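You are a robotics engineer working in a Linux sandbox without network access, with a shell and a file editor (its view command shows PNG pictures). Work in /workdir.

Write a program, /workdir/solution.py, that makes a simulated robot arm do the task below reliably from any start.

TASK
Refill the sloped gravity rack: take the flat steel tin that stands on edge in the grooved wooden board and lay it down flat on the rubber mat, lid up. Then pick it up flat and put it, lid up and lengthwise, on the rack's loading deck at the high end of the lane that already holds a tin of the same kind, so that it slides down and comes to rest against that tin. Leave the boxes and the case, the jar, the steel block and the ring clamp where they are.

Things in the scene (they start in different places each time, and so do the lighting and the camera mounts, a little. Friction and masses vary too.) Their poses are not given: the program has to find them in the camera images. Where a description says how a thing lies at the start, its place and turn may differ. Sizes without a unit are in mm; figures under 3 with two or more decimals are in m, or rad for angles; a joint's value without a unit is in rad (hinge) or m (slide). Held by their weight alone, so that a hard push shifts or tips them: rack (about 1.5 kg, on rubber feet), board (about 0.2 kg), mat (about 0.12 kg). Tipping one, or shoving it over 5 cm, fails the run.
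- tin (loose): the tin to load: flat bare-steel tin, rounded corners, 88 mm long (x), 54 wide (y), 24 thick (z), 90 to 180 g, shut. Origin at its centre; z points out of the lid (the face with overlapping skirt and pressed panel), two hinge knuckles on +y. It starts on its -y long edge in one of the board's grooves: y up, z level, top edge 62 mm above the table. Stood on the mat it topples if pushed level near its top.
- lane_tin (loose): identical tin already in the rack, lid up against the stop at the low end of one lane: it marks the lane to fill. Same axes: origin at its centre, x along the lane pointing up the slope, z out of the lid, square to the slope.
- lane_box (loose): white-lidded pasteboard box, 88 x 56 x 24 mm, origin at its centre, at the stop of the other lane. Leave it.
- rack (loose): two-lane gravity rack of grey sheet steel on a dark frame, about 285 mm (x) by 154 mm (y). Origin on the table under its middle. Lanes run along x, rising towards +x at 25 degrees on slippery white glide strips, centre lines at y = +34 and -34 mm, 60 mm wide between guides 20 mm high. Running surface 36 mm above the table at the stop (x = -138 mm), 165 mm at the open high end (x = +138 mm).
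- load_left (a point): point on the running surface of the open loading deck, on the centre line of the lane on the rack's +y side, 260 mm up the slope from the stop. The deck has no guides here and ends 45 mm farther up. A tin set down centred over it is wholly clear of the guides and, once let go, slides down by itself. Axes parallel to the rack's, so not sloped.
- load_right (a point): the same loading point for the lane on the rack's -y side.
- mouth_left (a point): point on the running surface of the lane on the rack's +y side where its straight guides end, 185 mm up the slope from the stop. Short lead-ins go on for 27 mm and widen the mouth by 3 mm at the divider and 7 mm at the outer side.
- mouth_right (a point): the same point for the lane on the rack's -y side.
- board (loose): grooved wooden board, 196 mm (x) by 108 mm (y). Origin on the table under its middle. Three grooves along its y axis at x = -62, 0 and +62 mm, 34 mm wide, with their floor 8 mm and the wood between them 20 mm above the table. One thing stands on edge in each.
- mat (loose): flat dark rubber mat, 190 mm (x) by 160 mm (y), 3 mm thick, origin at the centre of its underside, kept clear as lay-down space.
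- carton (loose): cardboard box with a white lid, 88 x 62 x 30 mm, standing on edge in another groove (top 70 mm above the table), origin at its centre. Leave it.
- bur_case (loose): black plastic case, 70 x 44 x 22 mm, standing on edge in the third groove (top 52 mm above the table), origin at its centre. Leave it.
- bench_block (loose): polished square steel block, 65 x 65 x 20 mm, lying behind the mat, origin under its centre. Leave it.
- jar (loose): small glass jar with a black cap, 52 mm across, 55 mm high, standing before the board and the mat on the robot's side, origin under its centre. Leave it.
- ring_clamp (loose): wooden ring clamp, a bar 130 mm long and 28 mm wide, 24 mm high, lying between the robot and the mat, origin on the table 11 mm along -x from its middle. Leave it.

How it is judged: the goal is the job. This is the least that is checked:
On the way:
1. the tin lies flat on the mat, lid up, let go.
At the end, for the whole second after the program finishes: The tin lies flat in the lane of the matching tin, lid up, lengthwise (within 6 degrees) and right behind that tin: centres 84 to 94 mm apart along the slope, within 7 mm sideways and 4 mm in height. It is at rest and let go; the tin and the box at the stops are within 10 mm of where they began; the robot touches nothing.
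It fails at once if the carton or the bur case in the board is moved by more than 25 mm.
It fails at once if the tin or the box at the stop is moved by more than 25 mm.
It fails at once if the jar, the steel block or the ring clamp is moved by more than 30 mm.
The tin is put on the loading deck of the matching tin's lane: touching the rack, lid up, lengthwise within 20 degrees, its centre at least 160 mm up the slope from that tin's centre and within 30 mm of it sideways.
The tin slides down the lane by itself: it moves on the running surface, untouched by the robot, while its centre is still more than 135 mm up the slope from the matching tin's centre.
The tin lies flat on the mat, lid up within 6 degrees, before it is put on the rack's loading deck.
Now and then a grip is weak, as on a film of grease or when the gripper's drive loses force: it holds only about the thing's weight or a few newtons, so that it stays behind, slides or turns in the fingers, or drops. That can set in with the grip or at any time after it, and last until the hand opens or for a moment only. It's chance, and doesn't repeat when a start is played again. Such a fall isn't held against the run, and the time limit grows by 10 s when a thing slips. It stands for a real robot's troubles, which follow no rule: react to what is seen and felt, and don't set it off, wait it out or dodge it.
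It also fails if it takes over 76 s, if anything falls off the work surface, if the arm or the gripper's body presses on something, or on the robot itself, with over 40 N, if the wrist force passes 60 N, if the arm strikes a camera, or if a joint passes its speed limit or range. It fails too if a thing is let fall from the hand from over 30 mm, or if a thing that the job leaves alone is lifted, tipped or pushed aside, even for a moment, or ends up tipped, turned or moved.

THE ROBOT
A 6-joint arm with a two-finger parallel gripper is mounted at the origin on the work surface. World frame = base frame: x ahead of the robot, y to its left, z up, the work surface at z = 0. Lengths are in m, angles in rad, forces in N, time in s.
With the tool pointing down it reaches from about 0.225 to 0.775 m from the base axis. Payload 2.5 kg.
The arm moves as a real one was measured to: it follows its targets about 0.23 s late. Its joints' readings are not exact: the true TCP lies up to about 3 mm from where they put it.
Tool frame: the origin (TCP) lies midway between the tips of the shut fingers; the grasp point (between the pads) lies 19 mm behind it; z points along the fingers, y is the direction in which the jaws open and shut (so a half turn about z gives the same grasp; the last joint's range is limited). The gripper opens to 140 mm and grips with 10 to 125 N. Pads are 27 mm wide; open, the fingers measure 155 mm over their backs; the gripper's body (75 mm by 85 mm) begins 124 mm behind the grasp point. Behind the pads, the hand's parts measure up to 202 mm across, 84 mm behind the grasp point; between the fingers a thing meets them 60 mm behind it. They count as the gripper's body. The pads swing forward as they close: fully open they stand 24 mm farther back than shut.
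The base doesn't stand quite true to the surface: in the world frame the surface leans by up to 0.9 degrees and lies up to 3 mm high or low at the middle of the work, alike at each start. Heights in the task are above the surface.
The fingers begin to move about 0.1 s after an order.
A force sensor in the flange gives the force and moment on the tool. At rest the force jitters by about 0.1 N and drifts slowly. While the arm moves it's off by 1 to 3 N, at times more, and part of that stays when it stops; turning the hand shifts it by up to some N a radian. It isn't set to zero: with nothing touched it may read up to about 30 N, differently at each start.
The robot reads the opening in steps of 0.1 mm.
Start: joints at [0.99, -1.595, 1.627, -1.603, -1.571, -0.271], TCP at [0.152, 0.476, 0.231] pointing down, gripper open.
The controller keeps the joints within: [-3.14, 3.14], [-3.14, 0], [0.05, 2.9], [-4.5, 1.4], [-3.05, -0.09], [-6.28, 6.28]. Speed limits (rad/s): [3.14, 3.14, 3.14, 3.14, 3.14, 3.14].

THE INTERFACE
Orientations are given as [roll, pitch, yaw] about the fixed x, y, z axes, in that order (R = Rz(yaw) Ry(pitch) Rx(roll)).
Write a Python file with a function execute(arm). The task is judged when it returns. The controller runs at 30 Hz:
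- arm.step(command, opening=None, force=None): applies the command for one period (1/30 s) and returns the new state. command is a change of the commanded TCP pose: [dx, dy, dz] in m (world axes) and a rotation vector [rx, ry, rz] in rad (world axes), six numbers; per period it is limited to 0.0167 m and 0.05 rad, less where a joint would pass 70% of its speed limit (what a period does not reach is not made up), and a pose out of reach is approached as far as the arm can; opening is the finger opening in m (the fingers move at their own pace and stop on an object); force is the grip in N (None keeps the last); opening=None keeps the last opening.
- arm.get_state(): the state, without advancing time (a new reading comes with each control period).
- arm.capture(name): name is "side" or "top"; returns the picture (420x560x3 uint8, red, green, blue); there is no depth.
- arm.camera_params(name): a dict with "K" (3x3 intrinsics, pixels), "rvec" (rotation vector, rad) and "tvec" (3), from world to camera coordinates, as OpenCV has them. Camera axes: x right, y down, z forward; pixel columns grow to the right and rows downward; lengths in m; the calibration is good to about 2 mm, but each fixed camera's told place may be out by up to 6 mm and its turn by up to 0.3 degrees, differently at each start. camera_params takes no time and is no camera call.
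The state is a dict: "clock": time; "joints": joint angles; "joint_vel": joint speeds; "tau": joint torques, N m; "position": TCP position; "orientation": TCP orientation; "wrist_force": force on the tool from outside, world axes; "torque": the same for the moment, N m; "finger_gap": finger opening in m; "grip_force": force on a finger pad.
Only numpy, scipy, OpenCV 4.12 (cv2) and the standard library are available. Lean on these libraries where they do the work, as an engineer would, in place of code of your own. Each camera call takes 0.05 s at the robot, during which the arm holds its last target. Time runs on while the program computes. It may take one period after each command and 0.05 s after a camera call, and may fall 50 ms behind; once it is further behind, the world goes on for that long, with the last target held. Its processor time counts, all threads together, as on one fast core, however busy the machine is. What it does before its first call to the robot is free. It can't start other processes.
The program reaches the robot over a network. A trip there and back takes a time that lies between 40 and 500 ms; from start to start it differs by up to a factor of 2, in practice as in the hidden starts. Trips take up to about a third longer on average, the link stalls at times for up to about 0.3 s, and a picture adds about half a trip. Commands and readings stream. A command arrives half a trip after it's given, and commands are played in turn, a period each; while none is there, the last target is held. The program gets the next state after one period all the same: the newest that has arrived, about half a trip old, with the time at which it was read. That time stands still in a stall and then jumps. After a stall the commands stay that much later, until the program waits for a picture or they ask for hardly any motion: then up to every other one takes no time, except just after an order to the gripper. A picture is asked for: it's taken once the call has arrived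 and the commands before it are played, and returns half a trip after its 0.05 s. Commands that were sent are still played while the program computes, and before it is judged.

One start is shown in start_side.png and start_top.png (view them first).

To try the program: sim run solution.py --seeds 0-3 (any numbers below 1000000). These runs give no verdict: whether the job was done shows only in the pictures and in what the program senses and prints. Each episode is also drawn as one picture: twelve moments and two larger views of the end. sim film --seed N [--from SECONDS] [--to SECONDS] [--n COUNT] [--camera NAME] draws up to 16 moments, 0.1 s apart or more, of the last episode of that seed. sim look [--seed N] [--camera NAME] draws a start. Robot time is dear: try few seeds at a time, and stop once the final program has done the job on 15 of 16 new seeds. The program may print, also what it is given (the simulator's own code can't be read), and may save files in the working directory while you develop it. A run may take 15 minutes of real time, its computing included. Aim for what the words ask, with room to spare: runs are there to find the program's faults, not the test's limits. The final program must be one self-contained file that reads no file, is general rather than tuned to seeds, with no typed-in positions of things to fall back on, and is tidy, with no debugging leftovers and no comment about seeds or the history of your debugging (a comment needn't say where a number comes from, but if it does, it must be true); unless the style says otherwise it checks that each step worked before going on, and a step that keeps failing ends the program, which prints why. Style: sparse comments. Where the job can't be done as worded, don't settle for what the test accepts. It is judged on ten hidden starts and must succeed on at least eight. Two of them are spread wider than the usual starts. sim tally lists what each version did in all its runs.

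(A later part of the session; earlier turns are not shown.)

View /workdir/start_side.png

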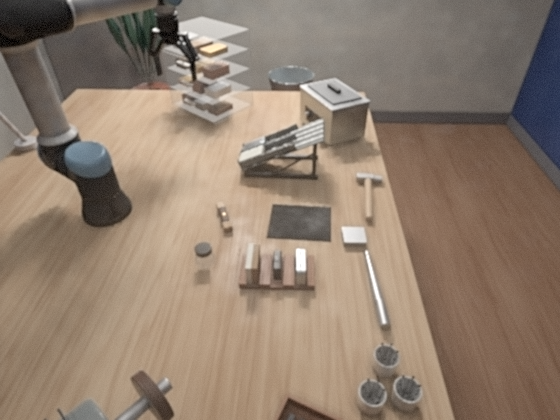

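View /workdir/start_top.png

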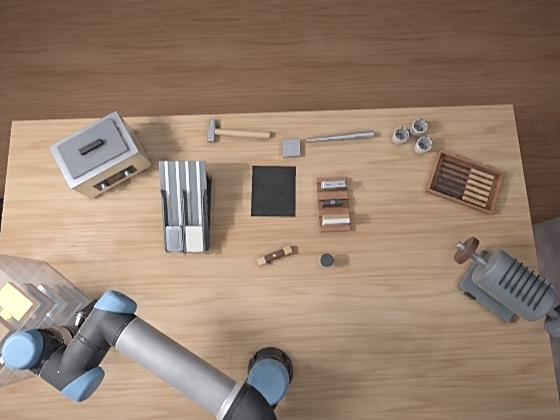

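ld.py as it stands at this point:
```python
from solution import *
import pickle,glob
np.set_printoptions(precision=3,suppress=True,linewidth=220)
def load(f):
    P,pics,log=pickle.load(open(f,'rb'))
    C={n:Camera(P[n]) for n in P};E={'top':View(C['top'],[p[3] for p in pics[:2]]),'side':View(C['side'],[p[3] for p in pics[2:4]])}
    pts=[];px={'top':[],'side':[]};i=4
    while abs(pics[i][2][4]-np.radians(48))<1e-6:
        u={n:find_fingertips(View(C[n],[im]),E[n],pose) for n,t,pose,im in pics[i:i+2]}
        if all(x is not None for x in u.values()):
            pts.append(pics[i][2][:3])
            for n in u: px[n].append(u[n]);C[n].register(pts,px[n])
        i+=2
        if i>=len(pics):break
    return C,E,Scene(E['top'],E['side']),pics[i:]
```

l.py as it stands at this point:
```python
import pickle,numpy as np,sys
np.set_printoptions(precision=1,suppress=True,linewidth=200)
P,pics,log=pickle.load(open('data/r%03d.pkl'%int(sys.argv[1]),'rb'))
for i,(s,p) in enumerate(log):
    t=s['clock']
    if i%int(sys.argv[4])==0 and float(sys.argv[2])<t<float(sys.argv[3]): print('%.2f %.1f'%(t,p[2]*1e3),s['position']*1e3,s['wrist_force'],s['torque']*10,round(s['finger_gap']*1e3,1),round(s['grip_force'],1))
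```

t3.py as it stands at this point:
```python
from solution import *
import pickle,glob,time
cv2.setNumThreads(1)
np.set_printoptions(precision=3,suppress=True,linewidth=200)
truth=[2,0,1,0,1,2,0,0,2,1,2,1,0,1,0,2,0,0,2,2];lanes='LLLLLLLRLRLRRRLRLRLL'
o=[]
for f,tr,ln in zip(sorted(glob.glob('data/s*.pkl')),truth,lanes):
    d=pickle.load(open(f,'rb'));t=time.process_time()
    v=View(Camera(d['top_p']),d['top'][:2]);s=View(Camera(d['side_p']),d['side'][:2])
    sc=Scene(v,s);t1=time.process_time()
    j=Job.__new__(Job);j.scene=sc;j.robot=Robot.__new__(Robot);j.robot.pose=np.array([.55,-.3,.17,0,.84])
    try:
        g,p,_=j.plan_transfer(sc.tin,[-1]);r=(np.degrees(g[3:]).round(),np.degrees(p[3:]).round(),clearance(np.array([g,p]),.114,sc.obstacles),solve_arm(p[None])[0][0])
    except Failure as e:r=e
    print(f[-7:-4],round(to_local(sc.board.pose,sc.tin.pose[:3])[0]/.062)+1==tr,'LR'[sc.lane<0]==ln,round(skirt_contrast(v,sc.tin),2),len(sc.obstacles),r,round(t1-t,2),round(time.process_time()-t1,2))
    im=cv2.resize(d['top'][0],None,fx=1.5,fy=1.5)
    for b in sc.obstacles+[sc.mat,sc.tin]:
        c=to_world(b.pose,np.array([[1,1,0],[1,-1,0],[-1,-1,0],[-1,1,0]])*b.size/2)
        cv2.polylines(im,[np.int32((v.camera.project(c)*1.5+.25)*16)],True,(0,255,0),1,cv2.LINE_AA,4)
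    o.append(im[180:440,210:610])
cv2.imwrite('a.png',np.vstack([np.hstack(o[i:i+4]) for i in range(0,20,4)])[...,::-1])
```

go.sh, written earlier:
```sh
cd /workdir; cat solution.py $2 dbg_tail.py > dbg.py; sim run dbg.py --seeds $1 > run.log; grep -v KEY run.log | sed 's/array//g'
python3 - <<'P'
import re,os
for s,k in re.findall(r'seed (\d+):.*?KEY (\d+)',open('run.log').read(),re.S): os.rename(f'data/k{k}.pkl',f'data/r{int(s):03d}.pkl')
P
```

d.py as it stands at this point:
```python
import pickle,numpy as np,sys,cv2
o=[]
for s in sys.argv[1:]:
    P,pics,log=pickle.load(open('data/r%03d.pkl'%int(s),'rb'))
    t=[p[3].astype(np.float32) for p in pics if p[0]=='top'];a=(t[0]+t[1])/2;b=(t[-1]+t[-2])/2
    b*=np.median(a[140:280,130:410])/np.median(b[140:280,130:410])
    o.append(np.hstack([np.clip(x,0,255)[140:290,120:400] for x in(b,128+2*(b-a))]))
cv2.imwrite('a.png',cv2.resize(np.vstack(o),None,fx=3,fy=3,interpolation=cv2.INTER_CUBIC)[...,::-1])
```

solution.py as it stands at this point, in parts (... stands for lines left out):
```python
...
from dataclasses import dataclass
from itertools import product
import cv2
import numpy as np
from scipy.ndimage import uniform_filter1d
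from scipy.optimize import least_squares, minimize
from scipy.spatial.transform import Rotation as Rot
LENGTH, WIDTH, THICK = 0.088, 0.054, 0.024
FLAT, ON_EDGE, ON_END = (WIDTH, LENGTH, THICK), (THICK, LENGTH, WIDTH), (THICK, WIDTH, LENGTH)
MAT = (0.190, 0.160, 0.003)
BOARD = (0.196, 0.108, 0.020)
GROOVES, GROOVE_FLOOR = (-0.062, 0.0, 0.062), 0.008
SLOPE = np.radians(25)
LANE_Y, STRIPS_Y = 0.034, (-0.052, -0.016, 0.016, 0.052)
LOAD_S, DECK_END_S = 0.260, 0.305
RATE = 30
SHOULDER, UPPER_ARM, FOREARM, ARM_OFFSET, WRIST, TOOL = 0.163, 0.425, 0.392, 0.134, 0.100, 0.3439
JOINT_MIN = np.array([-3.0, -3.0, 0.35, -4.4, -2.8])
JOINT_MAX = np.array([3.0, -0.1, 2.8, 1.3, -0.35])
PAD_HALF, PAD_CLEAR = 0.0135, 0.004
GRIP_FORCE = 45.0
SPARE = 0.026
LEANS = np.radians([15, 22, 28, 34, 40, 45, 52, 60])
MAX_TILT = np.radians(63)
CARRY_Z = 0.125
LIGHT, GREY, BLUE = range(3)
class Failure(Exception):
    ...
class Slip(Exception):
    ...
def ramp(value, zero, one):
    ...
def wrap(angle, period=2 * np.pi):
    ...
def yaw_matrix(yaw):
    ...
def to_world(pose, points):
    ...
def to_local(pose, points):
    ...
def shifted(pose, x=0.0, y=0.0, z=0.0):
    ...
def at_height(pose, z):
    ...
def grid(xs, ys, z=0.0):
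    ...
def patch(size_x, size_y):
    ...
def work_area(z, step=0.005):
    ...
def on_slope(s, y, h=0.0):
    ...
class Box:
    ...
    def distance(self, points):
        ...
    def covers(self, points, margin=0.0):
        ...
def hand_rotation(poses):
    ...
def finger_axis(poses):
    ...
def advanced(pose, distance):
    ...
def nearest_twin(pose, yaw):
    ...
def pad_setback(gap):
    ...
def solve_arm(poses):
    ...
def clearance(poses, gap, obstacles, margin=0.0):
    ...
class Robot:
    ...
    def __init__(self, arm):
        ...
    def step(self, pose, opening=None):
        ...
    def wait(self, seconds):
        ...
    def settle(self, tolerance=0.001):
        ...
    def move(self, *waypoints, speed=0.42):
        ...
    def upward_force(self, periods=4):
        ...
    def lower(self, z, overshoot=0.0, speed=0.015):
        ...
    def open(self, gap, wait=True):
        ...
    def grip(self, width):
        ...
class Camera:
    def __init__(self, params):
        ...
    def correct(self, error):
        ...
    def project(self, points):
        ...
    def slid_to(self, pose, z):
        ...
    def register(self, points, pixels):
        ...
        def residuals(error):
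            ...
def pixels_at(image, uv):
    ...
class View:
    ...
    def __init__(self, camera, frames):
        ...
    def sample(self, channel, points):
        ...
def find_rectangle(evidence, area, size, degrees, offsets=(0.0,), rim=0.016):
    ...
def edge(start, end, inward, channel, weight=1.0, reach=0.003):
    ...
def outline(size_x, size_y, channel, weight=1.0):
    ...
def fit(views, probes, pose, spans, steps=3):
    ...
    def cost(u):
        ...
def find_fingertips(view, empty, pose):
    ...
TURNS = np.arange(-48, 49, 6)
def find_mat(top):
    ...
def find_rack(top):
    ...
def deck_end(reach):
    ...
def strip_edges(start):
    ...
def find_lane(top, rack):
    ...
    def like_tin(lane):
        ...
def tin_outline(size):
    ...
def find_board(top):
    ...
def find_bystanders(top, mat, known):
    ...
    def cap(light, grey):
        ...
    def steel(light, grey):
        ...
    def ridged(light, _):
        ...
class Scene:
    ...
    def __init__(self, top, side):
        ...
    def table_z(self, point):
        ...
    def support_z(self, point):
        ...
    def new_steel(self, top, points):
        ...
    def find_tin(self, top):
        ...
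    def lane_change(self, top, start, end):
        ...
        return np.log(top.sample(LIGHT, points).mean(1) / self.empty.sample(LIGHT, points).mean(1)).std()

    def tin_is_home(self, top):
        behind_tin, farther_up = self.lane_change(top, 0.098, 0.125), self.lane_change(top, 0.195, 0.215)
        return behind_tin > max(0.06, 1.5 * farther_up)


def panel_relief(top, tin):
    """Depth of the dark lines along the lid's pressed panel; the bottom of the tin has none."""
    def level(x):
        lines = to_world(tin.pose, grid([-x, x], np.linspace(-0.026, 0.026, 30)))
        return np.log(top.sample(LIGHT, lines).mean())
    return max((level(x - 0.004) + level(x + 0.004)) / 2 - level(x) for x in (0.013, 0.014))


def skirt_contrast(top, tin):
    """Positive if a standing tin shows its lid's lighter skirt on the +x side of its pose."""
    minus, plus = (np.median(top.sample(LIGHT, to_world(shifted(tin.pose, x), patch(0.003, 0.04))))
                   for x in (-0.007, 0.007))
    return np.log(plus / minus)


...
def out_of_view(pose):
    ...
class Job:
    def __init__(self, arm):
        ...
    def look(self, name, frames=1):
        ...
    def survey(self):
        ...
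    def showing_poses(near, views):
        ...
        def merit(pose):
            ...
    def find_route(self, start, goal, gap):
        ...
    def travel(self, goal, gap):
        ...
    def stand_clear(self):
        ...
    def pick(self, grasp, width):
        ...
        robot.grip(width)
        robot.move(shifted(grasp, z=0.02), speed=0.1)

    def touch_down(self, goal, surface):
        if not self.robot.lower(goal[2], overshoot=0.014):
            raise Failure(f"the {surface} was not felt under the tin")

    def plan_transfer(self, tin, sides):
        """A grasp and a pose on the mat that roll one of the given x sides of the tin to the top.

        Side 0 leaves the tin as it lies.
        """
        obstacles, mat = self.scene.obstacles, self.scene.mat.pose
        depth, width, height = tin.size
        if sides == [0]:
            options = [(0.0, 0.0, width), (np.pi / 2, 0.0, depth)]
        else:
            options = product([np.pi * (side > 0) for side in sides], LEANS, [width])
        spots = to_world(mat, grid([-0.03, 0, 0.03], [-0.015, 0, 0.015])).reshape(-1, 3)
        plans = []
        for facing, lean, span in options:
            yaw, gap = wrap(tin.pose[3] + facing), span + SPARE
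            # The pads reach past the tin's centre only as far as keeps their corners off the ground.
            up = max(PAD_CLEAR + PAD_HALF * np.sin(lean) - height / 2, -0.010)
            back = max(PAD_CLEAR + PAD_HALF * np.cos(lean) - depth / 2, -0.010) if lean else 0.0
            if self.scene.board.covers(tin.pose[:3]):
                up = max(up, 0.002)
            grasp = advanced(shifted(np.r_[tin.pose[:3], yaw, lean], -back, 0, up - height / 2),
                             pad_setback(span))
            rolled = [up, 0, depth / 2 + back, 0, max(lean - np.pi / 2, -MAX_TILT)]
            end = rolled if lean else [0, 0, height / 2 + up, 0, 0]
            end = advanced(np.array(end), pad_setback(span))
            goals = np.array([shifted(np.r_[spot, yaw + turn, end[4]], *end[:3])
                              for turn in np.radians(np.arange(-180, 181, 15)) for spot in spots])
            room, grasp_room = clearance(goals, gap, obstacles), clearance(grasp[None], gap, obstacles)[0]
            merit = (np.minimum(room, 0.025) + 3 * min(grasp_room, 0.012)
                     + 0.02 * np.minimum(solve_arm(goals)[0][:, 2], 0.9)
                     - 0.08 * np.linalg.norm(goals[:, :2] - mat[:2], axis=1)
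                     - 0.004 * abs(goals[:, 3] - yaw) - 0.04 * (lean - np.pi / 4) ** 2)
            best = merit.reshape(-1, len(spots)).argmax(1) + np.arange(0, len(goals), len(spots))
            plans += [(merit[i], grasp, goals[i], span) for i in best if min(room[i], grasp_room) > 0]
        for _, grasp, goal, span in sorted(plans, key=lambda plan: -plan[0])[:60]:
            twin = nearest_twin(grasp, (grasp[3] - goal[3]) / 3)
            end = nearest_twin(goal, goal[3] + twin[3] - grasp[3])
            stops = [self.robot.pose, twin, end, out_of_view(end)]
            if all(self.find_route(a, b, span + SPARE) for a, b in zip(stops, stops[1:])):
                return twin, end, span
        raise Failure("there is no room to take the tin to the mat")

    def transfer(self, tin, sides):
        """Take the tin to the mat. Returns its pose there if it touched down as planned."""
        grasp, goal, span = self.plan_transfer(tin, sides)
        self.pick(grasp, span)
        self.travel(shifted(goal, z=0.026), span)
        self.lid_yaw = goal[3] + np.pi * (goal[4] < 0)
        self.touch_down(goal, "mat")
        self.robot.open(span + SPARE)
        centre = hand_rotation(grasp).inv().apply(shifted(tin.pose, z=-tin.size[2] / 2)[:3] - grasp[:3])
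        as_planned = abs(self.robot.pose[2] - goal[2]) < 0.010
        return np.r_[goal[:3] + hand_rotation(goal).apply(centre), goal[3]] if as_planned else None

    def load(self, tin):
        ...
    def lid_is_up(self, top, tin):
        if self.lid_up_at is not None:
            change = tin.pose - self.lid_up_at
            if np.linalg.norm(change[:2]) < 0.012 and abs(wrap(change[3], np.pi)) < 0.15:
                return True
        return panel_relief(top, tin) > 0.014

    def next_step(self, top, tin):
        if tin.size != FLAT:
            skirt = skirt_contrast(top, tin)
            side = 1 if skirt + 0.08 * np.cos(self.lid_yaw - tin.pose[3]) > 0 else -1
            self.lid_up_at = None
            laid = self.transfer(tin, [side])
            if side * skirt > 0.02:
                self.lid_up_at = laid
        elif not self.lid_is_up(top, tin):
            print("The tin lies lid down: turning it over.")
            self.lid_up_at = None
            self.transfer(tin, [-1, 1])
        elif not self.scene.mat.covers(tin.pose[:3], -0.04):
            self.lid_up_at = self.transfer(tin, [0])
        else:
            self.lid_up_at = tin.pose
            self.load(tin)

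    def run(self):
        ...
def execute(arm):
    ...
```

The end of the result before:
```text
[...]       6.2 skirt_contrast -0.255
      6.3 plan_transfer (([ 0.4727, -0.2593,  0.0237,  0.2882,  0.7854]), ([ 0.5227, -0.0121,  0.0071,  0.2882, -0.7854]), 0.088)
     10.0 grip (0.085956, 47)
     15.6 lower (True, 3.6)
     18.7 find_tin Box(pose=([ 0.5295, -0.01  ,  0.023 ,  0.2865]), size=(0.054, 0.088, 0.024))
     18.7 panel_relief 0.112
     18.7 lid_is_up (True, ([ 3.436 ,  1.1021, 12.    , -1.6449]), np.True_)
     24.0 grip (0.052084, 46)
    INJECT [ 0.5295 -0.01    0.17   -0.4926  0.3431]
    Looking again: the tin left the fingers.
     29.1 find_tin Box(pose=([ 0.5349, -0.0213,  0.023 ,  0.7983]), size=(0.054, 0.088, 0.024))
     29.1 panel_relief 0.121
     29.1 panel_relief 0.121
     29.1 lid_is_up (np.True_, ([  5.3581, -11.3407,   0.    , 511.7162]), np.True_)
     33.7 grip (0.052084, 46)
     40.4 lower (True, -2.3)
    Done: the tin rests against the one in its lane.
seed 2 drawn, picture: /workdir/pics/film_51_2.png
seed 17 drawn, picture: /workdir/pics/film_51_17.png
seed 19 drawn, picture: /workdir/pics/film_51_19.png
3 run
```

```bash
cd /workdir; cp ph.py p6.py; cat >> p6.py <<'E'
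between("def panel_relief","def skirt_contrast",'''def panel_relief(top, tin):
    """Strength of the dark or glinting lines along the lid's pressed panel; the bottom has none."""
    def line(x):
        points = grid([x - 0.004, x, x + 0.004], np.linspace(-0.026, 0.026, 30))
        return abs(np.log(top.sample(LIGHT, to_world(tin.pose, points)).mean(1)) @ [0.5, -1, 0.5])
    return max((line(-x) + line(x)) / 2 for x in (0.013, 0.014))


''')
rep("panel_relief(top, tin) > 0.014","panel_relief(top, tin) > 0.015")
open('solution.py','w').write(s)
E
python3 p6.py; python3 -c "
from ld import *
print([(k,up,round(float(panel_relief(t,tin)),3)) for k,up,t,s,tin in pickle.load(open('lid.pkl','rb'))])
for k in(2,12):
    C,E,sc,pics=load('data/r%03d.pkl'%k)
    for i in range(0,len(pics)-2,2):
        t=View(C['top'],[p[3] for p in pics[i:i+2]]);tin=sc.find_tin(t)
        if tin.size==FLAT:print(k,i,panel_relief(t,tin))
"; (cat drop.py; echo "WHICH,WHEN=WIDTH,72")>d2.py;  bash go.sh 9,11,14 d2.py | grep -v -e fingertips -e 'lower.(False' -e printed -e plan_ -e __init| cut -c1-150; sed -i 's/fx=3,fy=3/fx=2.4,fy=2.4/; s/120:400/100:400/' d.py; python3 d.py 2 9 11 14 2>/dev/null
```

View /workdir/a.png

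```text
[(2, True, 0.068), (3, True, 0.067), (4, True, 0.115), (5, True, 0.078), (7, False, 0.006), (8, True, 0.076), (10, True, 0.071), (12, True, 0.074), (13, True, 0.023), (13, True, 0.022), (13, True, 0.034), (13, False, 0.01), (16, True, 0.073), (109, False, 0.011), (111, False, 0.006), (114, False, 0.01), (115, False, 0.007)]
2 0 0.07045456487685442
2 2 0.2546025812625885
2 6 0.18526063906028867
12 0 0.0031784381717443466
12 4 0.06320616602897644
seed 9: ran (59.33 s, 1.01 s of it while the program computed)
  peaks (forces smoothed over 0.04 s; joint_speed as a share of its limit): {'wrist_N': 35.12, 'joint_speed': 0.49}
      5.5 skirt_contrast -0.098
      9.5 grip (0.085956, 47)
     15.4 lower (True, 0.4)
     18.2 lane_change 0.026
     18.2 lane_change 0.018
     18.3 find_tin Box(pose=([0.4707, 0.0061, 0.0262, 0.5037]), size=(0.054, 0.088, 0.024))
     18.3 panel_relief 0.038
     18.3 lid_is_up (True, ([ -1.177 ,  -0.8337,  12.    , -10.1725]), np.True_)
     23.6 grip (0.051968, 46)
    INJECT [0.5663 0.2475 0.2074 0.0407 0.4363]
    Looking again: the tin left the fingers.
     29.7 lane_change 0.028
     29.7 lane_change 0.015
     29.9 find_tin Box(pose=([0.6154, 0.0921, 0.0246, 1.0204]), size=(0.054, 0.088, 0.024))
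     29.9 panel_relief 0.077
     29.9 panel_relief 0.077
     29.9 lid_is_up (np.True_, ([144.7888,  86.0818,  -1.6382, 516.6816]), np.True_)
     34.6 grip (0.08584, 50)
     39.6 lower (True, 2.0)
     42.1 lane_change 0.025
     42.1 lane_change 0.016
     42.3 find_tin Box(pose=([0.471 , 0.0094, 0.0262, 1.0234]), size=(0.054, 0.088, 0.024))
     42.3 panel_relief 0.074
     42.3 lid_is_up (True, ([-0.8138,  2.4897, 12.    ,  3.0681]), np.True_)
     47.6 grip (0.051968, 46)
     54.4 lower (True, -2.9)
     57.9 lane_change 0.349
     57.9 lane_change 0.017
    Done: the tin rests against the one in its lane.
seed 11: ran (57.65 s, 0.97 s of it while the program computed)
  peaks (forces smoothed over 0.04 s; joint_speed as a share of its limit): {'wrist_N': 29.95, 'joint_speed': 0.45}
      5.6 skirt_contrast -0.083
      9.6 grip (0.085956, 47)
     15.4 lower (True, 1.2)
     17.9 lane_change 0.036
     17.9 lane_change 0.02
     18.0 find_tin Box(pose=([ 0.4881, -0.0816,  0.0243,  0.1213]), size=(0.054, 0.088, 0.024))
     18.0 panel_relief 0.046
     18.0 lid_is_up (True, ([ 2.9754,  0.4633, 12.    ,  9.7474]), np.True_)
     23.2 grip (0.051968, 46)
    INJECT [ 0.4749  0.1941  0.2109 -0.2875  0.4363]
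    Looking again: the tin left the fingers.
     28.9 lane_change 0.049
     28.9 lane_change 0.066
     29.0 find_tin Box(pose=([ 0.478 ,  0.1726,  0.0245, -0.6163]), size=(0.054, 0.088, 0.024))
     29.0 panel_relief 0.067
     29.0 panel_relief 0.067
     29.0 lid_is_up (np.True_, ([ -10.011 ,  254.138 ,    0.2487, -737.6412]), np.True_)
     33.7 grip (0.051968, 47)
     38.8 lower (True, 2.0)
     41.3 lane_change 0.052
     41.3 lane_change 0.065
     41.4 find_tin Box(pose=([ 0.4847, -0.0798,  0.0243, -0.6302]), size=(0.054, 0.088, 0.024))
     41.4 panel_relief 0.054
     41.4 panel_relief 0.054
     41.4 lid_is_up (np.True_, ([   -0.3951,     2.2612,    12.    , -1584.6704]), np.True_)
     45.6 grip (0.051968, 46)
     52.8 lower (True, -1.7)
     56.3 lane_change 0.401
     56.3 lane_change 0.08
    Done: the tin rests against the one in its lane.
seed 14: ran (30.71 s, 0.86 s of it while the program computed)
  peaks (forces smoothed over 0.04 s; joint_speed as a share of its limit): {'wrist_N': 13.73, 'joint_speed': 0.45}
      5.8 skirt_contrast -0.042
      9.5 grip (0.08584, 47)
     15.3 lower (True, 1.8)
     18.0 lane_change 0.05
     18.0 lane_change 0.008
     18.1 find_tin Box(pose=([ 0.5258, -0.0483,  0.0244,  0.1209]), size=(0.054, 0.088, 0.024))
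     18.1 panel_relief 0.028
     18.1 lid_is_up (True, ([  3.7397,  -0.3133,  12.    , -13.7772]), np.True_)
     23.3 grip (0.051968, 46)
    INJECT [0.5496 0.0995 0.2111 0.0816 0.4363]
    Looking again: the tin left the fingers.
     29.1 lane_change 0.05
     29.1 lane_change 0.007
     29.3 find_tin Box(pose=([ 0.5602,  0.1375,  0.0244, -0.7599]), size=(0.054, 0.088, 0.024))
     29.3 panel_relief 0.051
     29.3 panel_relief 0.051
     29.3 lid_is_up (np.True_, ([  34.3817,  185.7729,   -0.0567, -880.76  ]), np.True_)
    Stopped: there is no room to take the tin to the mat.
seed 9 drawn, picture: /workdir/pics/film_54_9.png
seed 11 drawn, picture: /workdir/pics/film_54_11.png
seed 14 drawn, picture: /workdir/pics/film_54_14.png
3 run
```

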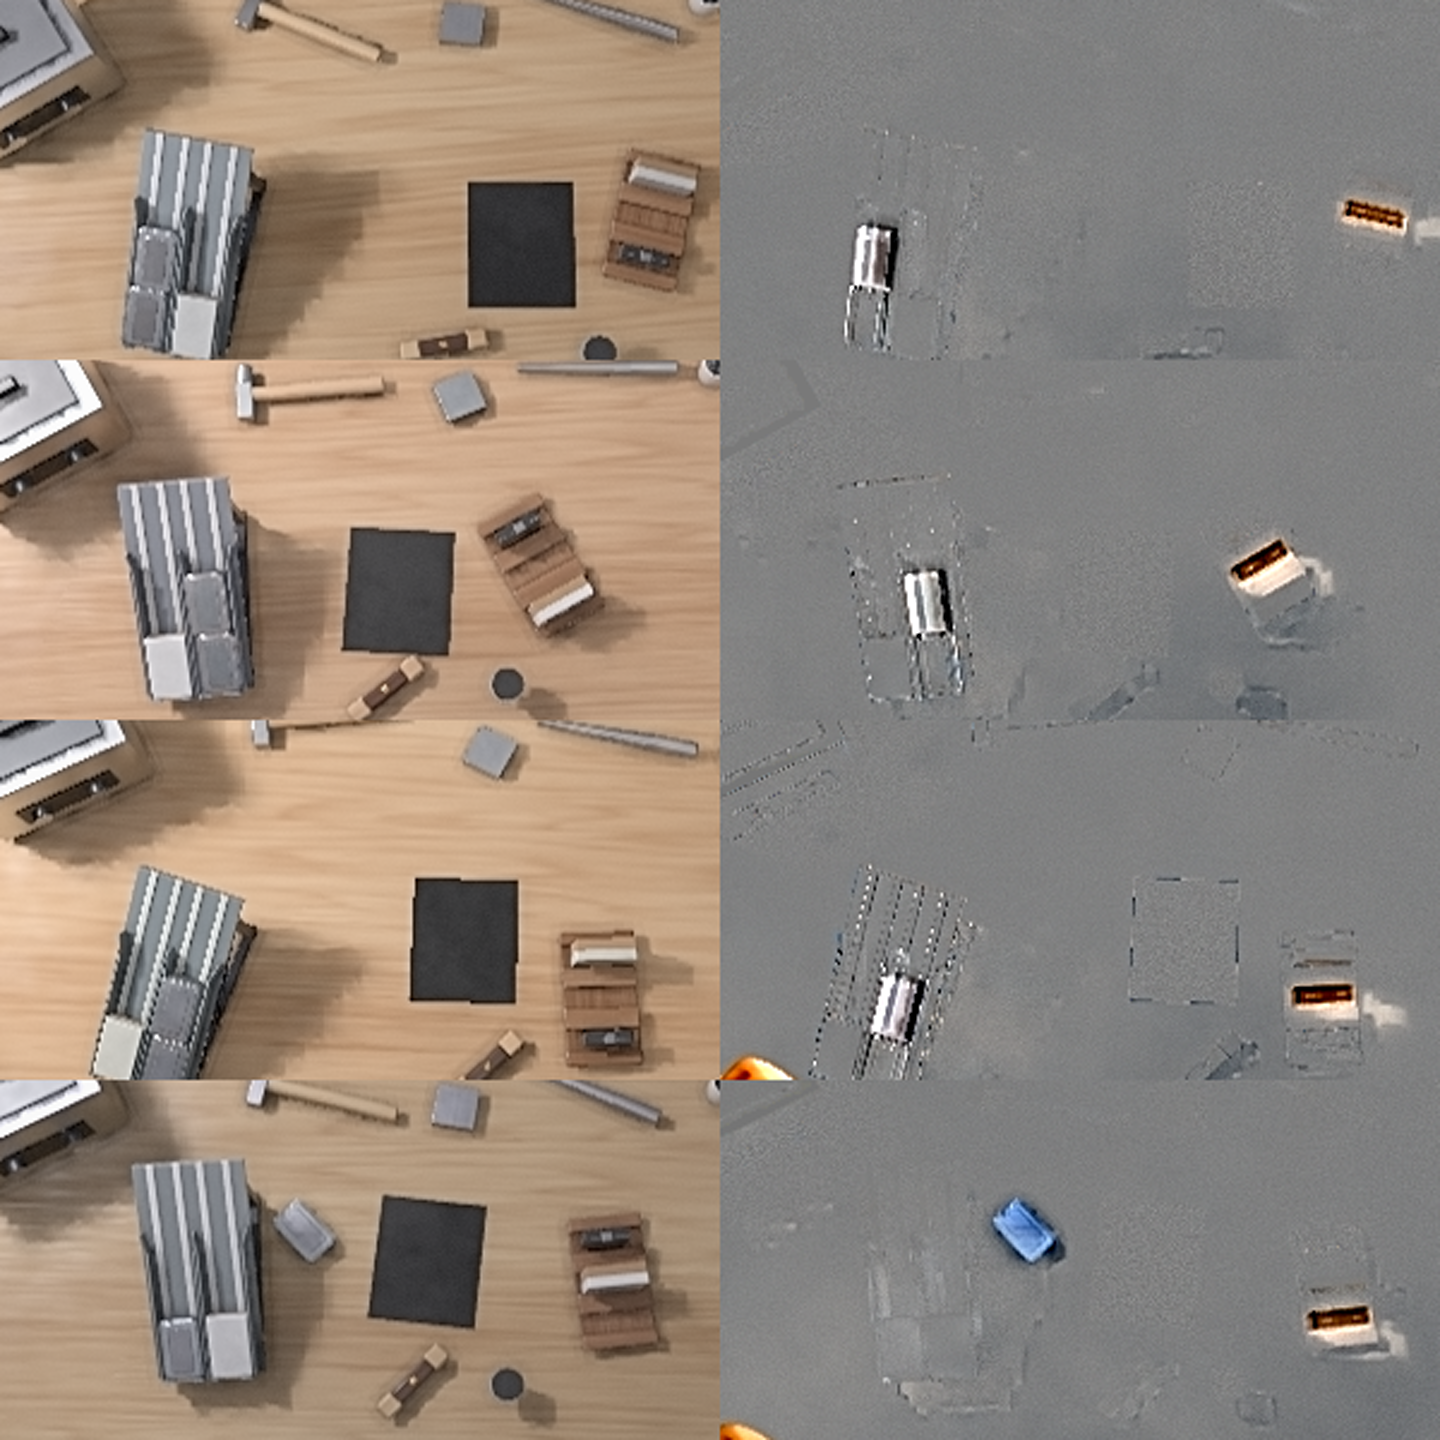

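```bash
cd /workdir; python3 l.py 9 0 60 1 | tr -d '[]' | awk 'NR>3 && ($8-p3>9){print} {p3=p2;p2=p1;p1=$8}'; cp ph.py p7.py; cat >> p7.py <<'E'
rep("max(0.06, 1.5","max(0.12, 1.5")
between("    def plan_transfer","        for _, grasp, goal, span in sorted",'''    def grasp_options(self, tin, sides):
        """Yields a grasp, its span, and the hand's pose relative to the spot where the tin is put."""
        depth, width, height = tin.size
        if sides:
            options = product([(np.pi * (side > 0), width) for side in sides], LEANS)
        else:
            options = product([(0.0, width), (np.pi / 2, depth)], np.radians([0, -20, 20, -40, 40]))
        for (facing, span), lean in options:
            # The pads reach past the tin's centre only as far as keeps their corners off the ground.
            lowest = 0.002 if self.scene.board.covers(tin.pose[:3]) else -0.010
            up = max(PAD_CLEAR + PAD_HALF * abs(np.sin(lean)) - height / 2, lowest)
            if sides:
                back = max(PAD_CLEAR + PAD_HALF * np.cos(lean) - depth / 2, -0.010)
                end = [up, 0, depth / 2 + back, 0, max(lean - np.pi / 2, -MAX_TILT)]
            else:
                back = -0.015 * np.sin(lean)
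                end = [-back, 0, height / 2 + up, 0, lean]
            tips = shifted(np.r_[tin.pose[:3], wrap(tin.pose[3] + facing), lean], -back, 0, up - height / 2)
            yield advanced(tips, pad_setback(span)), span, advanced(np.array(end), pad_setback(span))

    def plan_transfer(self, tin, sides):
        """A grasp and a pose on the mat that roll one of the tin's given x sides, if any, to the top."""
        obstacles, mat = self.scene.obstacles, self.scene.mat.pose
        spots = to_world(mat, grid([-0.03, 0, 0.03], [-0.015, 0, 0.015])).reshape(-1, 3)
        plans = []
        for grasp, span, end in self.grasp_options(tin, sides):
            goals = np.array([shifted(np.r_[spot, grasp[3] + turn, end[4]], *end[:3])
                              for turn in np.radians(np.arange(-180, 181, 15)) for spot in spots])
            room = clearance(goals, span + SPARE, obstacles)
            grasp_room = clearance(grasp[None], span + SPARE, obstacles)[0]
            merit = (np.minimum(room, 0.025) + 3 * min(grasp_room, 0.012)
                     + 0.02 * np.minimum(solve_arm(goals)[0][:, 2], 0.9)
                     - 0.08 * np.linalg.norm(goals[:, :2] - mat[:2], axis=1)
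                     - 0.004 * abs(goals[:, 3] - grasp[3]) - 0.02 * (grasp[4] ** 2 + end[4] ** 2))
            if sides:
                merit -= 0.1 * (np.pi / 2 - grasp[4] + end[4])
            best = merit.reshape(-1, len(spots)).argmax(1) + np.arange(0, len(goals), len(spots))
            plans += [(merit[i], grasp, goals[i], span) for i in best if min(room[i], grasp_room) > 0]
''')
rep("""        as_planned = abs(self.robot.pose[2] - goal[2]) < 0.010
        return np.r_[goal[:3] + hand_rotation(goal).apply(centre), goal[3]] if as_planned else None
""","""        laid = np.r_[goal[:3] + hand_rotation(goal).apply(centre), tin.pose[3] + goal[3] - grasp[3]]
        return laid if abs(self.robot.pose[2] - goal[2]) < 0.010 else None
""")
open('solution.py','w').write(s)
E
python3 p7.py; sed -i 's/self.transfer(tin, \[0\])/self.transfer(tin, [])/' solution.py; python3 t5.py;  python3 t3.py | sed s/array//g| cut -c20-80; bash go.sh 14 d2.py | grep -v -e fingertips -e printed -e __init -e relief| cut -c1-150;(cat drop.py; echo "WHICH,WHEN=WIDTH,105")>d3.py; bash go.sh 6,3 d3.py | grep -e seed -e INJ -e Done -e Stop -e lane_c -e Look -e peaks; sed -n '/^class Scene/,$p' solution.py
```

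```text
9.32 28.7  498.8 -203.6   28.8 -16.4   3.7   5.7 31.3 17.3 19.2 87.6 7.9
23.48 4.9 470.9   6.1   5.1 -9.8 -1.9  4.5 -2.  10.1  1.8 53.6 5.6
23.52 4.9 471.1   6.    5.4 -9.  -1.9  4.2 4.  5.1 1.5 52.0 46.1
39.12 -1.4 471.8   6.9   0.5 -8.6 -1.6  3.4  2.9 12.5 -0.1 85.8 50.0
39.15 -1.6 471.8   6.9   0.4 -11.5  -1.1   9.4  4.8 22.1 -0.1 86.0 50.5
39.18 0.2 471.8   6.9   0.4 -14.4  -0.8  15.7  6.8 32.  -0.2 86.0 51.0
39.22 0.2 471.8   6.9   0.3 -16.9  -0.5  21.8  8.8 41.8 -0.2 86.0 51.5
39.25 0.2 471.9   6.8   0.3 -19.1  -0.2  27.9 11.  51.5 -0.3 86.0 51.9
39.27 0.2 471.9   6.8   0.3 -19.8   0.   28.9 11.5 54.2 -0.5 86.0 52.0
47.46 4.9 471.4   9.4   5.3 -8.3 -2.3  4.1 7.5 5.8 1.5 52.0 46.1
recover1 there is no room to take the tin to the mat [ 0.62  0.06  0.   -0.03] [ 0.47 -0.29  0.02 -0.25] [ 0.062  0.    -0.062]
Counter({'ok': 299, 'recover1there is no room to take the tin to the mat': 1}) [ 0.01399987  0.04499994  1.46123036  2.66126119 -0.02362718 -0.48695291] [-0.03237554 -0.03081115 -0.03019431 -0.02904787 -0.02726491 -0.02362718]
 10 (([-20.,  45.]), ([-20., -45.]), ([0.014, 0.077]), ([-0.2
 10 (([-4., 45.]), ([ -4., -45.]), ([0.014, 0.073]), ([-0.251
 10 (([-17.,  45.]), ([-17., -45.]), ([0.015, 0.051]), ([-0.5
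 10 (([ 3., 52.]), ([  3., -38.]), ([0.013, 0.048]), ([-0.239
 10 (([ 9., 45.]), ([ 54., -45.]), ([0.014, 0.031]), ([-0.038
 10 (([24., 28.]), ([  9., -62.]), ([0.01 , 0.052]), ([-0.102
 10 (([12., 45.]), ([ -3., -45.]), ([0.014, 0.033]), ([-0.151
 10 (([-12.,  45.]), ([-72., -45.]), ([0.015, 0.052]), ([-0.5
 10 (([11., 22.]), ([ 56., -63.]), ([0.012, 0.025]), ([ 0.12 
 10 (([25., 22.]), ([ 25., -63.]), ([0.011, 0.077]), ([ 0.005
 10 (([-3., 45.]), ([ -3., -45.]), ([0.015, 0.055]), ([-0.299
 10 (([ 6., 45.]), ([  6., -45.]), ([0.015, 0.074]), ([-0.267
 10 (([-9., 52.]), ([-54., -38.]), ([0.012, 0.05 ]), ([-0.313
10 (([ 0., 22.]), ([ 45., -63.]), ([0.011, 0.024]), ([ 0.003,
 10 (([ 8., 45.]), ([  8., -45.]), ([0.015, 0.095]), ([-0.192
 10 (([ 7., 52.]), ([  7., -38.]), ([0.013, 0.045]), ([-0.168
10 (([-5., 52.]), ([ 40., -38.]), ([0.012, 0.056]), ([-0.114,
 10 (([ 2., 52.]), ([ 32., -38.]), ([0.014, 0.053]), ([-0.137
 10 (([ 6., 45.]), ([  6., -45.]), ([0.015, 0.04 ]), ([-0.149
 10 (([17., 45.]), ([ 17., -45.]), ([0.014, 0.085]), ([-0.09 
seed 14: ran (57.58 s, 1.15 s of it while the program computed)
  peaks (forces smoothed over 0.04 s; joint_speed as a share of its limit): {'wrist_N': 39.88, 'joint_speed': 0.45}
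      5.8 skirt_contrast -0.042
      5.9 plan_transfer (([ 0.4382, -0.3217,  0.0239,  0.1347,  0.7854]), ([ 0.5186, -0.0484,  0.0084,  0.1347, -0.7854]), 0.088)
      9.1 lower (False, 0.8)
      9.5 grip (0.08584, 47)
     15.3 lower (True, 1.8)
     18.0 lane_change 0.05
     18.0 lane_change 0.008
     18.1 find_tin Box(pose=([ 0.5258, -0.0483,  0.0244,  0.1209]), size=(0.054, 0.088, 0.024))
     18.1 lid_is_up (True, ([  3.7397,  -0.3133,  12.    , -13.7772]), np.True_)
     22.9 lower (False, 0.8)
     23.3 grip (0.051968, 46)
    INJECT [0.5496 0.0995 0.2111 0.0816 0.4363]
    Looking again: the tin left the fingers.
     29.1 lane_change 0.05
     29.1 lane_change 0.007
     29.3 find_tin Box(pose=([ 0.5602,  0.1375,  0.0244, -0.7599]), size=(0.054, 0.088, 0.024))
     29.3 lid_is_up (np.True_, ([  34.3817,  185.7729,   -0.0567, -880.76  ]), np.True_)
     29.5 plan_transfer (([0.5643, 0.1418, 0.0068, 0.8109, 0.3491]), ([ 0.5262, -0.0437,  0.0068,  0.8109,  0.3491]), 0.054)
     33.8 lower (False, 0.8)
     34.3 grip (0.051736, 47)
     39.2 lower (True, 2.3)
     41.8 lane_change 0.048
     41.8 lane_change 0.008
     41.9 find_tin Box(pose=([ 0.522 , -0.0465,  0.0244, -0.7888]), size=(0.054, 0.088, 0.024))
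     41.9 lid_is_up (True, ([ -0.117 ,   1.4462,  12.    , -28.8841]), np.True_)
     45.8 lower (False, 0.8)
     46.3 grip (0.051968, 46)
     52.8 lower (True, 0.5)
     56.2 lane_change 0.367
     56.2 lane_change 0.01
    Done: the tin rests against the one in its lane.
seed 14 drawn, picture: /workdir/pics/film_55_14.png
1 run
seed 6: ran (33.49 s, 0.62 s of it while the program computed)
  peaks (forces smoothed over 0.04 s; joint_speed as a share of its limit): {'wrist_N': 13.96, 'joint_speed': 0.45}
     19.2 lane_change 0.016
     19.2 lane_change 0.005
    INJECT [ 0.5677  0.2725  0.1835 -0.1348  0.4363]
    Looking again: the tin left the fingers.
     32.1 lane_change 0.23
     32.1 lane_change 0.011
    Done: the tin rests against the one in its lane.
seed 3: ran (32.76 s, 0.64 s of it while the program computed)
  peaks (forces smoothed over 0.04 s; joint_speed as a share of its limit): {'wrist_N': 12.17, 'joint_speed': 0.44}
     18.9 lane_change 0.013
     18.9 lane_change 0.012
    INJECT [ 0.5893  0.2339  0.1836 -0.0423  0.4363]
    Looking again: the tin left the fingers.
     31.4 lane_change 0.379
     31.4 lane_change 0.037
    Done: the tin rests against the one in its lane.
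seed 3 drawn, picture: /workdir/pics/film_57_3.png
seed 6 drawn, picture: /workdir/pics/film_57_6.png
class Scene:
    """The things as they stand at the start."""

    def __init__(self, top, side):
        self.empty = top
        both = [top, side]
        mat = fit(both, outline(MAT[0], MAT[1], LIGHT, -1), find_mat(top), [0.004, 0.004, 0.008, 0.06])
        self.mat = Box(shifted(mat, z=0.001), MAT)

        rack = at_height(find_rack(top), self.mat.pose[2] - MAT[2])
        rack = fit([top], strip_edges(0.11) + deck_end(0.004), rack, [0.004, 0.008, 0, 0.05], 5)
        deck = strip_edges(0.235) + edge(on_slope(0.235, -0.076), on_slope(0.295, -0.076), [0, 1, 0], LIGHT)
        self.rack = fit(both, deck, rack, [0, 0.002, 0.006, 0], 5)
        self.lane = find_lane(top, self.rack)
        steps = [Box(shifted(self.rack, x, 0, z), (0.075, 0.16, z))
                 for x, z in ((-0.112, 0.09), (-0.037, 0.125), (0.037, 0.155), (0.105, 0.168))]

        board, tin, carton, case = find_board(top)
        tin = top.camera.slid_to(tin, self.table_z(tin) + GROOVE_FLOOR + WIDTH)
        self.tin = Box(fit(both, tin_outline(ON_EDGE), tin, [0.004, 0.003, 0.002, 0.08]), ON_EDGE)
        floor = self.tin.pose[2] - WIDTH - GROOVE_FLOOR
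        self.board = Box(np.r_[board[:2], floor + BOARD[2], self.tin.pose[3]], BOARD)
        # The grey bar of the carton is its white lid, on the near side.
        carton = Box(shifted(np.r_[carton[:2], floor + 0.070, self.tin.pose[3]], 0.009), (0.030, 0.1, 0.062))
        case = Box(np.r_[case[:2], floor + 0.052, self.tin.pose[3]], (0.024, 0.08, 0.044))
        others = find_bystanders(top, self.mat, [self.board, Box(shifted(self.rack, 0.02, 0.02), (0.33, 0.2, 0))])
        self.obstacles = steps + others + [self.board, carton, case]

    def table_z(self, point):
        _, y, z = self.mat.pose[:3] - [0, 0, MAT[2]]
        lean = np.clip((self.rack[2] - z) / (self.rack[1] - y), -0.016, 0.016)
        return z + lean * (point[1] - y)

    def support_z(self, point):
        if self.board.covers(point):
            return self.board.pose[2] - BOARD[2] + GROOVE_FLOOR
        return self.mat.pose[2] if self.mat.covers(point) else self.table_z(point)

    def new_steel(self, top, points):
        """How surely each point shows bare steel that was not there at the start."""
        light, grey = top.sample(LIGHT, points), top.sample(GREY, points)
        lighter = light - self.empty.sample(LIGHT, points)
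        greyer = grey - self.empty.sample(GREY, points)
        return np.maximum(ramp(lighter, 0.08, 0.2), ramp(greyer, 0.25, 0.5)) * ramp(grey, 0.15, 0.4)

    def find_tin(self, top):
        """The tin wherever it rests on the mat, the table or the board, or None."""
        found = []
        for size in (FLAT, ON_EDGE, ON_END):
            area = work_area(self.mat.pose[2] + size[2], 0.004)[30:]
            score, pose = find_rectangle(self.new_steel(top, area), area, size,
                                         np.arange(-90, 90, 10), rim=0.012)
            found.append((score * (size[0] * size[1] / (WIDTH * LENGTH)) ** 0.15, pose, size))
        score, pose, size = max(found, key=lambda item: item[0])
        face = to_world(self.tin.pose, patch(0.016, 0.06))
        if top.sample(GREY, face).mean() > 0.3 and not (score > 0.5 and self.mat.covers(pose[:3])):
            pose, size = self.tin.pose, ON_EDGE
        elif score < 0.45:
            return None
        pose = top.camera.slid_to(pose, self.support_z(pose[:3]) + size[2])
        return Box(fit([top], tin_outline(size), pose, [0.005, 0.006, 0, 0.12], 5), size)

    def lane_change(self, top, start, end):
        """How much the pattern across the lane has changed on a stretch of it, at lid height."""
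        s, y = np.meshgrid(np.linspace(start, end, 12), self.lane + np.linspace(-0.022, 0.022, 15))
        points = to_world(self.rack, on_slope(s, y, THICK))
        return np.log(top.sample(LIGHT, points).mean(1) / self.empty.sample(LIGHT, points).mean(1)).std()

    def tin_is_home(self, top):
        behind_tin, farther_up = self.lane_change(top, 0.098, 0.125), self.lane_change(top, 0.195, 0.215)
        return behind_tin > max(0.12, 1.5 * farther_up)


def panel_relief(top, tin):
    """Strength of the dark or glinting lines along the lid's pressed panel; the bottom has none."""
    def line(x):
        points = grid([x - 0.004, x, x + 0.004], np.linspace(-0.026, 0.026, 30))
        return abs(np.log(top.sample(LIGHT, to_world(tin.pose, points)).mean(1)) @ [0.5, -1, 0.5])
    return max((line(-x) + line(x)) / 2 for x in (0.013, 0.014))


def skirt_contrast(top, tin):
    """Positive if a standing tin shows its lid's lighter skirt on the +x side of its pose."""
    minus, plus = (np.median(top.sample(LIGHT, to_world(shifted(tin.pose, x), patch(0.003, 0.04))))
                   for x in (-0.007, 0.007))
    return np.log(plus / minus)


# ---------------------------------------------------------------- the job

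def out_of_view(pose):
    """Where the hand waits while the cameras look, turned little from the given pose."""
    return np.array([0.17, -0.32, 0.2, np.clip(pose[3], -2.2, 1.2), 0.0])


class Job:
    def __init__(self, arm):
        self.arm = arm
        self.robot = Robot(arm)
        self.cameras = {name: Camera(arm.camera_params(name)) for name in ("top", "side")}
        self.scene = None
        self.lid_yaw = np.pi  # Where the lid of a standing tin is expected to face.
        self.lid_up_at = None  # The pose at which the tin is known to have been left lid up.

    def look(self, name, frames=1):
        return View(self.cameras[name], [self.arm.capture(name) for _ in range(frames)])

    def survey(self):
        """Register both cameras to the fingertips near the deck and the board, then find the things."""
        self.robot.open(0.0, wait=False)
        empty = {name: self.look(name, 2) for name in self.cameras}
        deck = to_world(find_rack(empty["top"]), on_slope(LOAD_S, 0))
        board = find_board(empty["top"])[0]
        points, pixels = [], {name: [] for name in empty}
        for near in ([max(deck[0], 0.55), deck[1], 0.24], [max(board[0], 0.55), board[1], 0.17]):
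            for pose in self.showing_poses(near, empty.values())[:3]:
                self.robot.move(pose)
                self.robot.settle(0.002)
                seen = {name: find_fingertips(self.look(name), empty[name], pose) for name in empty}
                if all(pixel is not None for pixel in seen.values()):
                    break
            else:
                raise Failure("the cameras do not see the fingertips")
            points.append(pose[:3])
            for name, camera in self.cameras.items():
                pixels[name].append(seen[name])
                camera.register(points, pixels[name])
        self.scene = Scene(empty["top"], empty["side"])

    @staticmethod
    def showing_poses(near, views):
        """Hand poses round a point, those with the lightest, plainest backgrounds first."""
        def merit(pose):
            plain = []
            for view in views:
                uv = view.camera.project(advanced(pose, -0.012)[:3])
                behind = cv2.getRectSubPix(view.maps[LIGHT], (23, 23), tuple(uv))
                plain.append(min(behind.min(), 0.85) - behind.std())
            return min(plain) - np.linalg.norm(pose[:3] - near)
        offsets = product(np.arange(-0.06, 0.13, 0.03), np.arange(-0.16, 0.13, 0.04), (0, 0.03))
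        poses = [np.r_[np.add(near, offset), 0, np.radians(48)] for offset in offsets]
        return sorted(poses, key=merit, reverse=True)

    def find_route(self, start, goal, gap):
        """Waypoints from above the start to above the goal, clear of everything, or None."""
        for z, bulge in product(CARRY_Z + np.arange(0, 0.2, 0.035), (None, 0.0, 0.1, -0.1)):
            way = [at_height(start, max(z, start[2])), at_height(goal, max(z, goal[2]))]
            if bulge is not None:
                upright = np.mean(way, axis=0) * [1, 1, 1, 1, 0]
                upright[:2] *= 1 + bulge / np.linalg.norm(upright[:2])
                way.insert(1, upright)
            poses = np.vstack([np.linspace(a, b, 20) for a, b in zip(way, way[1:])])
            if clearance(poses, gap, self.scene.obstacles, margin=0.02).min() > 0:
                return way
        return None

    def travel(self, goal, gap):
        way = self.find_route(self.robot.pose, goal, gap)
        if way is None:
            raise Failure("there is no free way for the hand")
        self.robot.move(*way, goal)

    def stand_clear(self):
        self.travel(out_of_view(self.robot.pose), self.robot.state["finger_gap"])
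        self.robot.settle(0.02)

    def pick(self, grasp, width):
        robot = self.robot
        robot.open(width + SPARE, wait=False)
        self.travel(shifted(grasp, z=0.028), width + SPARE)
        if robot.lower(grasp[2], speed=0.022):
            raise Slip("the fingers met something on the way down")
        robot.grip(width)
        robot.move(shifted(grasp, z=0.02), speed=0.1)

    def touch_down(self, goal, surface):
        if not self.robot.lower(goal[2], overshoot=0.014):
            raise Failure(f"the {surface} was not felt under the tin")

    def grasp_options(self, tin, sides):
        """Yields a grasp, its span, and the hand's pose relative to the spot where the tin is put."""
        depth, width, height = tin.size
        if sides:
            options = product([(np.pi * (side > 0), width) for side in sides], LEANS)
        else:
            options = product([(0.0, width), (np.pi / 2, depth)], np.radians([0, -20, 20, -40, 40]))
        for (facing, span), lean in options:
            # The pads reach past the tin's centre only as far as keeps their corners off the ground.
            lowest = 0.002 if self.scene.board.covers(tin.pose[:3]) else -0.010
            up = max(PAD_CLEAR + PAD_HALF * abs(np.sin(lean)) - height / 2, lowest)
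            if sides:
                back = max(PAD_CLEAR + PAD_HALF * np.cos(lean) - depth / 2, -0.010)
                end = [up, 0, depth / 2 + back, 0, max(lean - np.pi / 2, -MAX_TILT)]
            else:
                back = -0.015 * np.sin(lean)
                end = [-back, 0, height / 2 + up, 0, lean]
            tips = shifted(np.r_[tin.pose[:3], wrap(tin.pose[3] + facing), lean], -back, 0, up - height / 2)
            yield advanced(tips, pad_setback(span)), span, advanced(np.array(end), pad_setback(span))

    def plan_transfer(self, tin, sides):
        """A grasp and a pose on the mat that roll one of the tin's given x sides, if any, to the top."""
        obstacles, mat = self.scene.obstacles, self.scene.mat.pose
        spots = to_world(mat, grid([-0.03, 0, 0.03], [-0.015, 0, 0.015])).reshape(-1, 3)
        plans = []
        for grasp, span, end in self.grasp_options(tin, sides):
            goals = np.array([shifted(np.r_[spot, grasp[3] + turn, end[4]], *end[:3])
                              for turn in np.radians(np.arange(-180, 181, 15)) for spot in spots])
            room = clearance(goals, span + SPARE, obstacles)
            grasp_room = clearance(grasp[None], span + SPARE, obstacles)[0]
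            merit = (np.minimum(room, 0.025) + 3 * min(grasp_room, 0.012)
                     + 0.02 * np.minimum(solve_arm(goals)[0][:, 2], 0.9)
                     - 0.08 * np.linalg.norm(goals[:, :2] - mat[:2], axis=1)
                     - 0.004 * abs(goals[:, 3] - grasp[3]) - 0.02 * (grasp[4] ** 2 + end[4] ** 2))
            if sides:
                merit -= 0.1 * (np.pi / 2 - grasp[4] + end[4])
            best = merit.reshape(-1, len(spots)).argmax(1) + np.arange(0, len(goals), len(spots))
            plans += [(merit[i], grasp, goals[i], span) for i in best if min(room[i], grasp_room) > 0]
        for _, grasp, goal, span in sorted(plans, key=lambda plan: -plan[0])[:60]:
            twin = nearest_twin(grasp, (grasp[3] - goal[3]) / 3)
            end = nearest_twin(goal, goal[3] + twin[3] - grasp[3])
            stops = [self.robot.pose, twin, end, out_of_view(end)]
            if all(self.find_route(a, b, span + SPARE) for a, b in zip(stops, stops[1:])):
                return twin, end, span
        raise Failure("there is no room to take the tin to the mat")

    def transfer(self, tin, sides):
        """Take the tin to the mat. Returns its pose there if it touched down as planned."""
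        grasp, goal, span = self.plan_transfer(tin, sides)
        self.pick(grasp, span)
        self.travel(shifted(goal, z=0.026), span)
        self.lid_yaw = goal[3] + np.pi * (goal[4] < 0)
        self.touch_down(goal, "mat")
        self.robot.open(span + SPARE)
        centre = hand_rotation(grasp).inv().apply(shifted(tin.pose, z=-tin.size[2] / 2)[:3] - grasp[:3])
        laid = np.r_[goal[:3] + hand_rotation(goal).apply(centre), tin.pose[3] + goal[3] - grasp[3]]
        return laid if abs(self.robot.pose[2] - goal[2]) < 0.010 else None

    def load(self, tin):
        robot, rack, lane, tip_height = self.robot, self.scene.rack, self.scene.lane, 0.005
        tips = np.r_[tin.pose[:2], tin.pose[2] - THICK + tip_height, tin.pose[3] + np.pi / 2, 0.0]
        grasp = nearest_twin(advanced(tips, pad_setback(WIDTH)), rack[3])
        # The lead-ins are wider at the outer side.
        spot = to_world(rack, on_slope(LOAD_S, lane + np.copysign(0.001, lane), tip_height))
        goal = advanced(np.r_[spot, rack[3], SLOPE], pad_setback(WIDTH))
        above = shifted(goal, z=0.06)
        raised = np.r_[grasp[:2], above[2:]]
        self.pick(grasp, WIDTH)
        robot.move(raised, above, shifted(goal, z=0.036))
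        self.touch_down(goal, "deck")
        if robot.pose[2] > goal[2] + 0.016:
            print("The tin has turned in the fingers: taking it back to the mat.")
            robot.move(above, raised, shifted(grasp, z=0.045))
            self.touch_down(grasp, "mat")
        robot.open(WIDTH + SPARE)
        robot.wait(0.3)

    def lid_is_up(self, top, tin):
        if self.lid_up_at is not None:
            change = tin.pose - self.lid_up_at
            if np.linalg.norm(change[:2]) < 0.012 and abs(wrap(change[3], np.pi)) < 0.15:
                return True
        return panel_relief(top, tin) > 0.015

    def next_step(self, top, tin):
        if tin.size != FLAT:
            skirt = skirt_contrast(top, tin)
            side = 1 if skirt + 0.08 * np.cos(self.lid_yaw - tin.pose[3]) > 0 else -1
            self.lid_up_at = None
            laid = self.transfer(tin, [side])
            if side * skirt > 0.02:
                self.lid_up_at = laid
        elif not self.lid_is_up(top, tin):
            print("The tin lies lid down: turning it over.")
            self.lid_up_at = None
            self.transfer(tin, [-1, 1])
        elif not self.scene.mat.covers(tin.pose[:3], -0.04):
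            self.lid_up_at = self.transfer(tin, [])
        else:
            self.lid_up_at = tin.pose
            self.load(tin)

    def run(self):
        self.survey()
        scene = self.scene
        top, tin = scene.empty, scene.tin
        for _ in range(6):
            try:
                self.next_step(top, tin)
            except Slip as slip:
                print(f"Looking again: {slip}.")
                self.robot.open(min(self.robot.state["finger_gap"] + 0.02, LENGTH + SPARE))
            self.stand_clear()
            top = self.look("top", 2)
            if scene.tin_is_home(top):
                print("Done: the tin rests against the one in its lane.")
                return
            tin = scene.find_tin(top)
            if tin is None:
                raise Failure("the tin is neither in its place nor where it can be picked up")
        raise Failure("the tin is still not in its lane after several tries")


def execute(arm):
    cv2.setNumThreads(1)
    try:
        Job(arm).run()
    except Failure as failure:
        print(f"Stopped: {failure}.")
```

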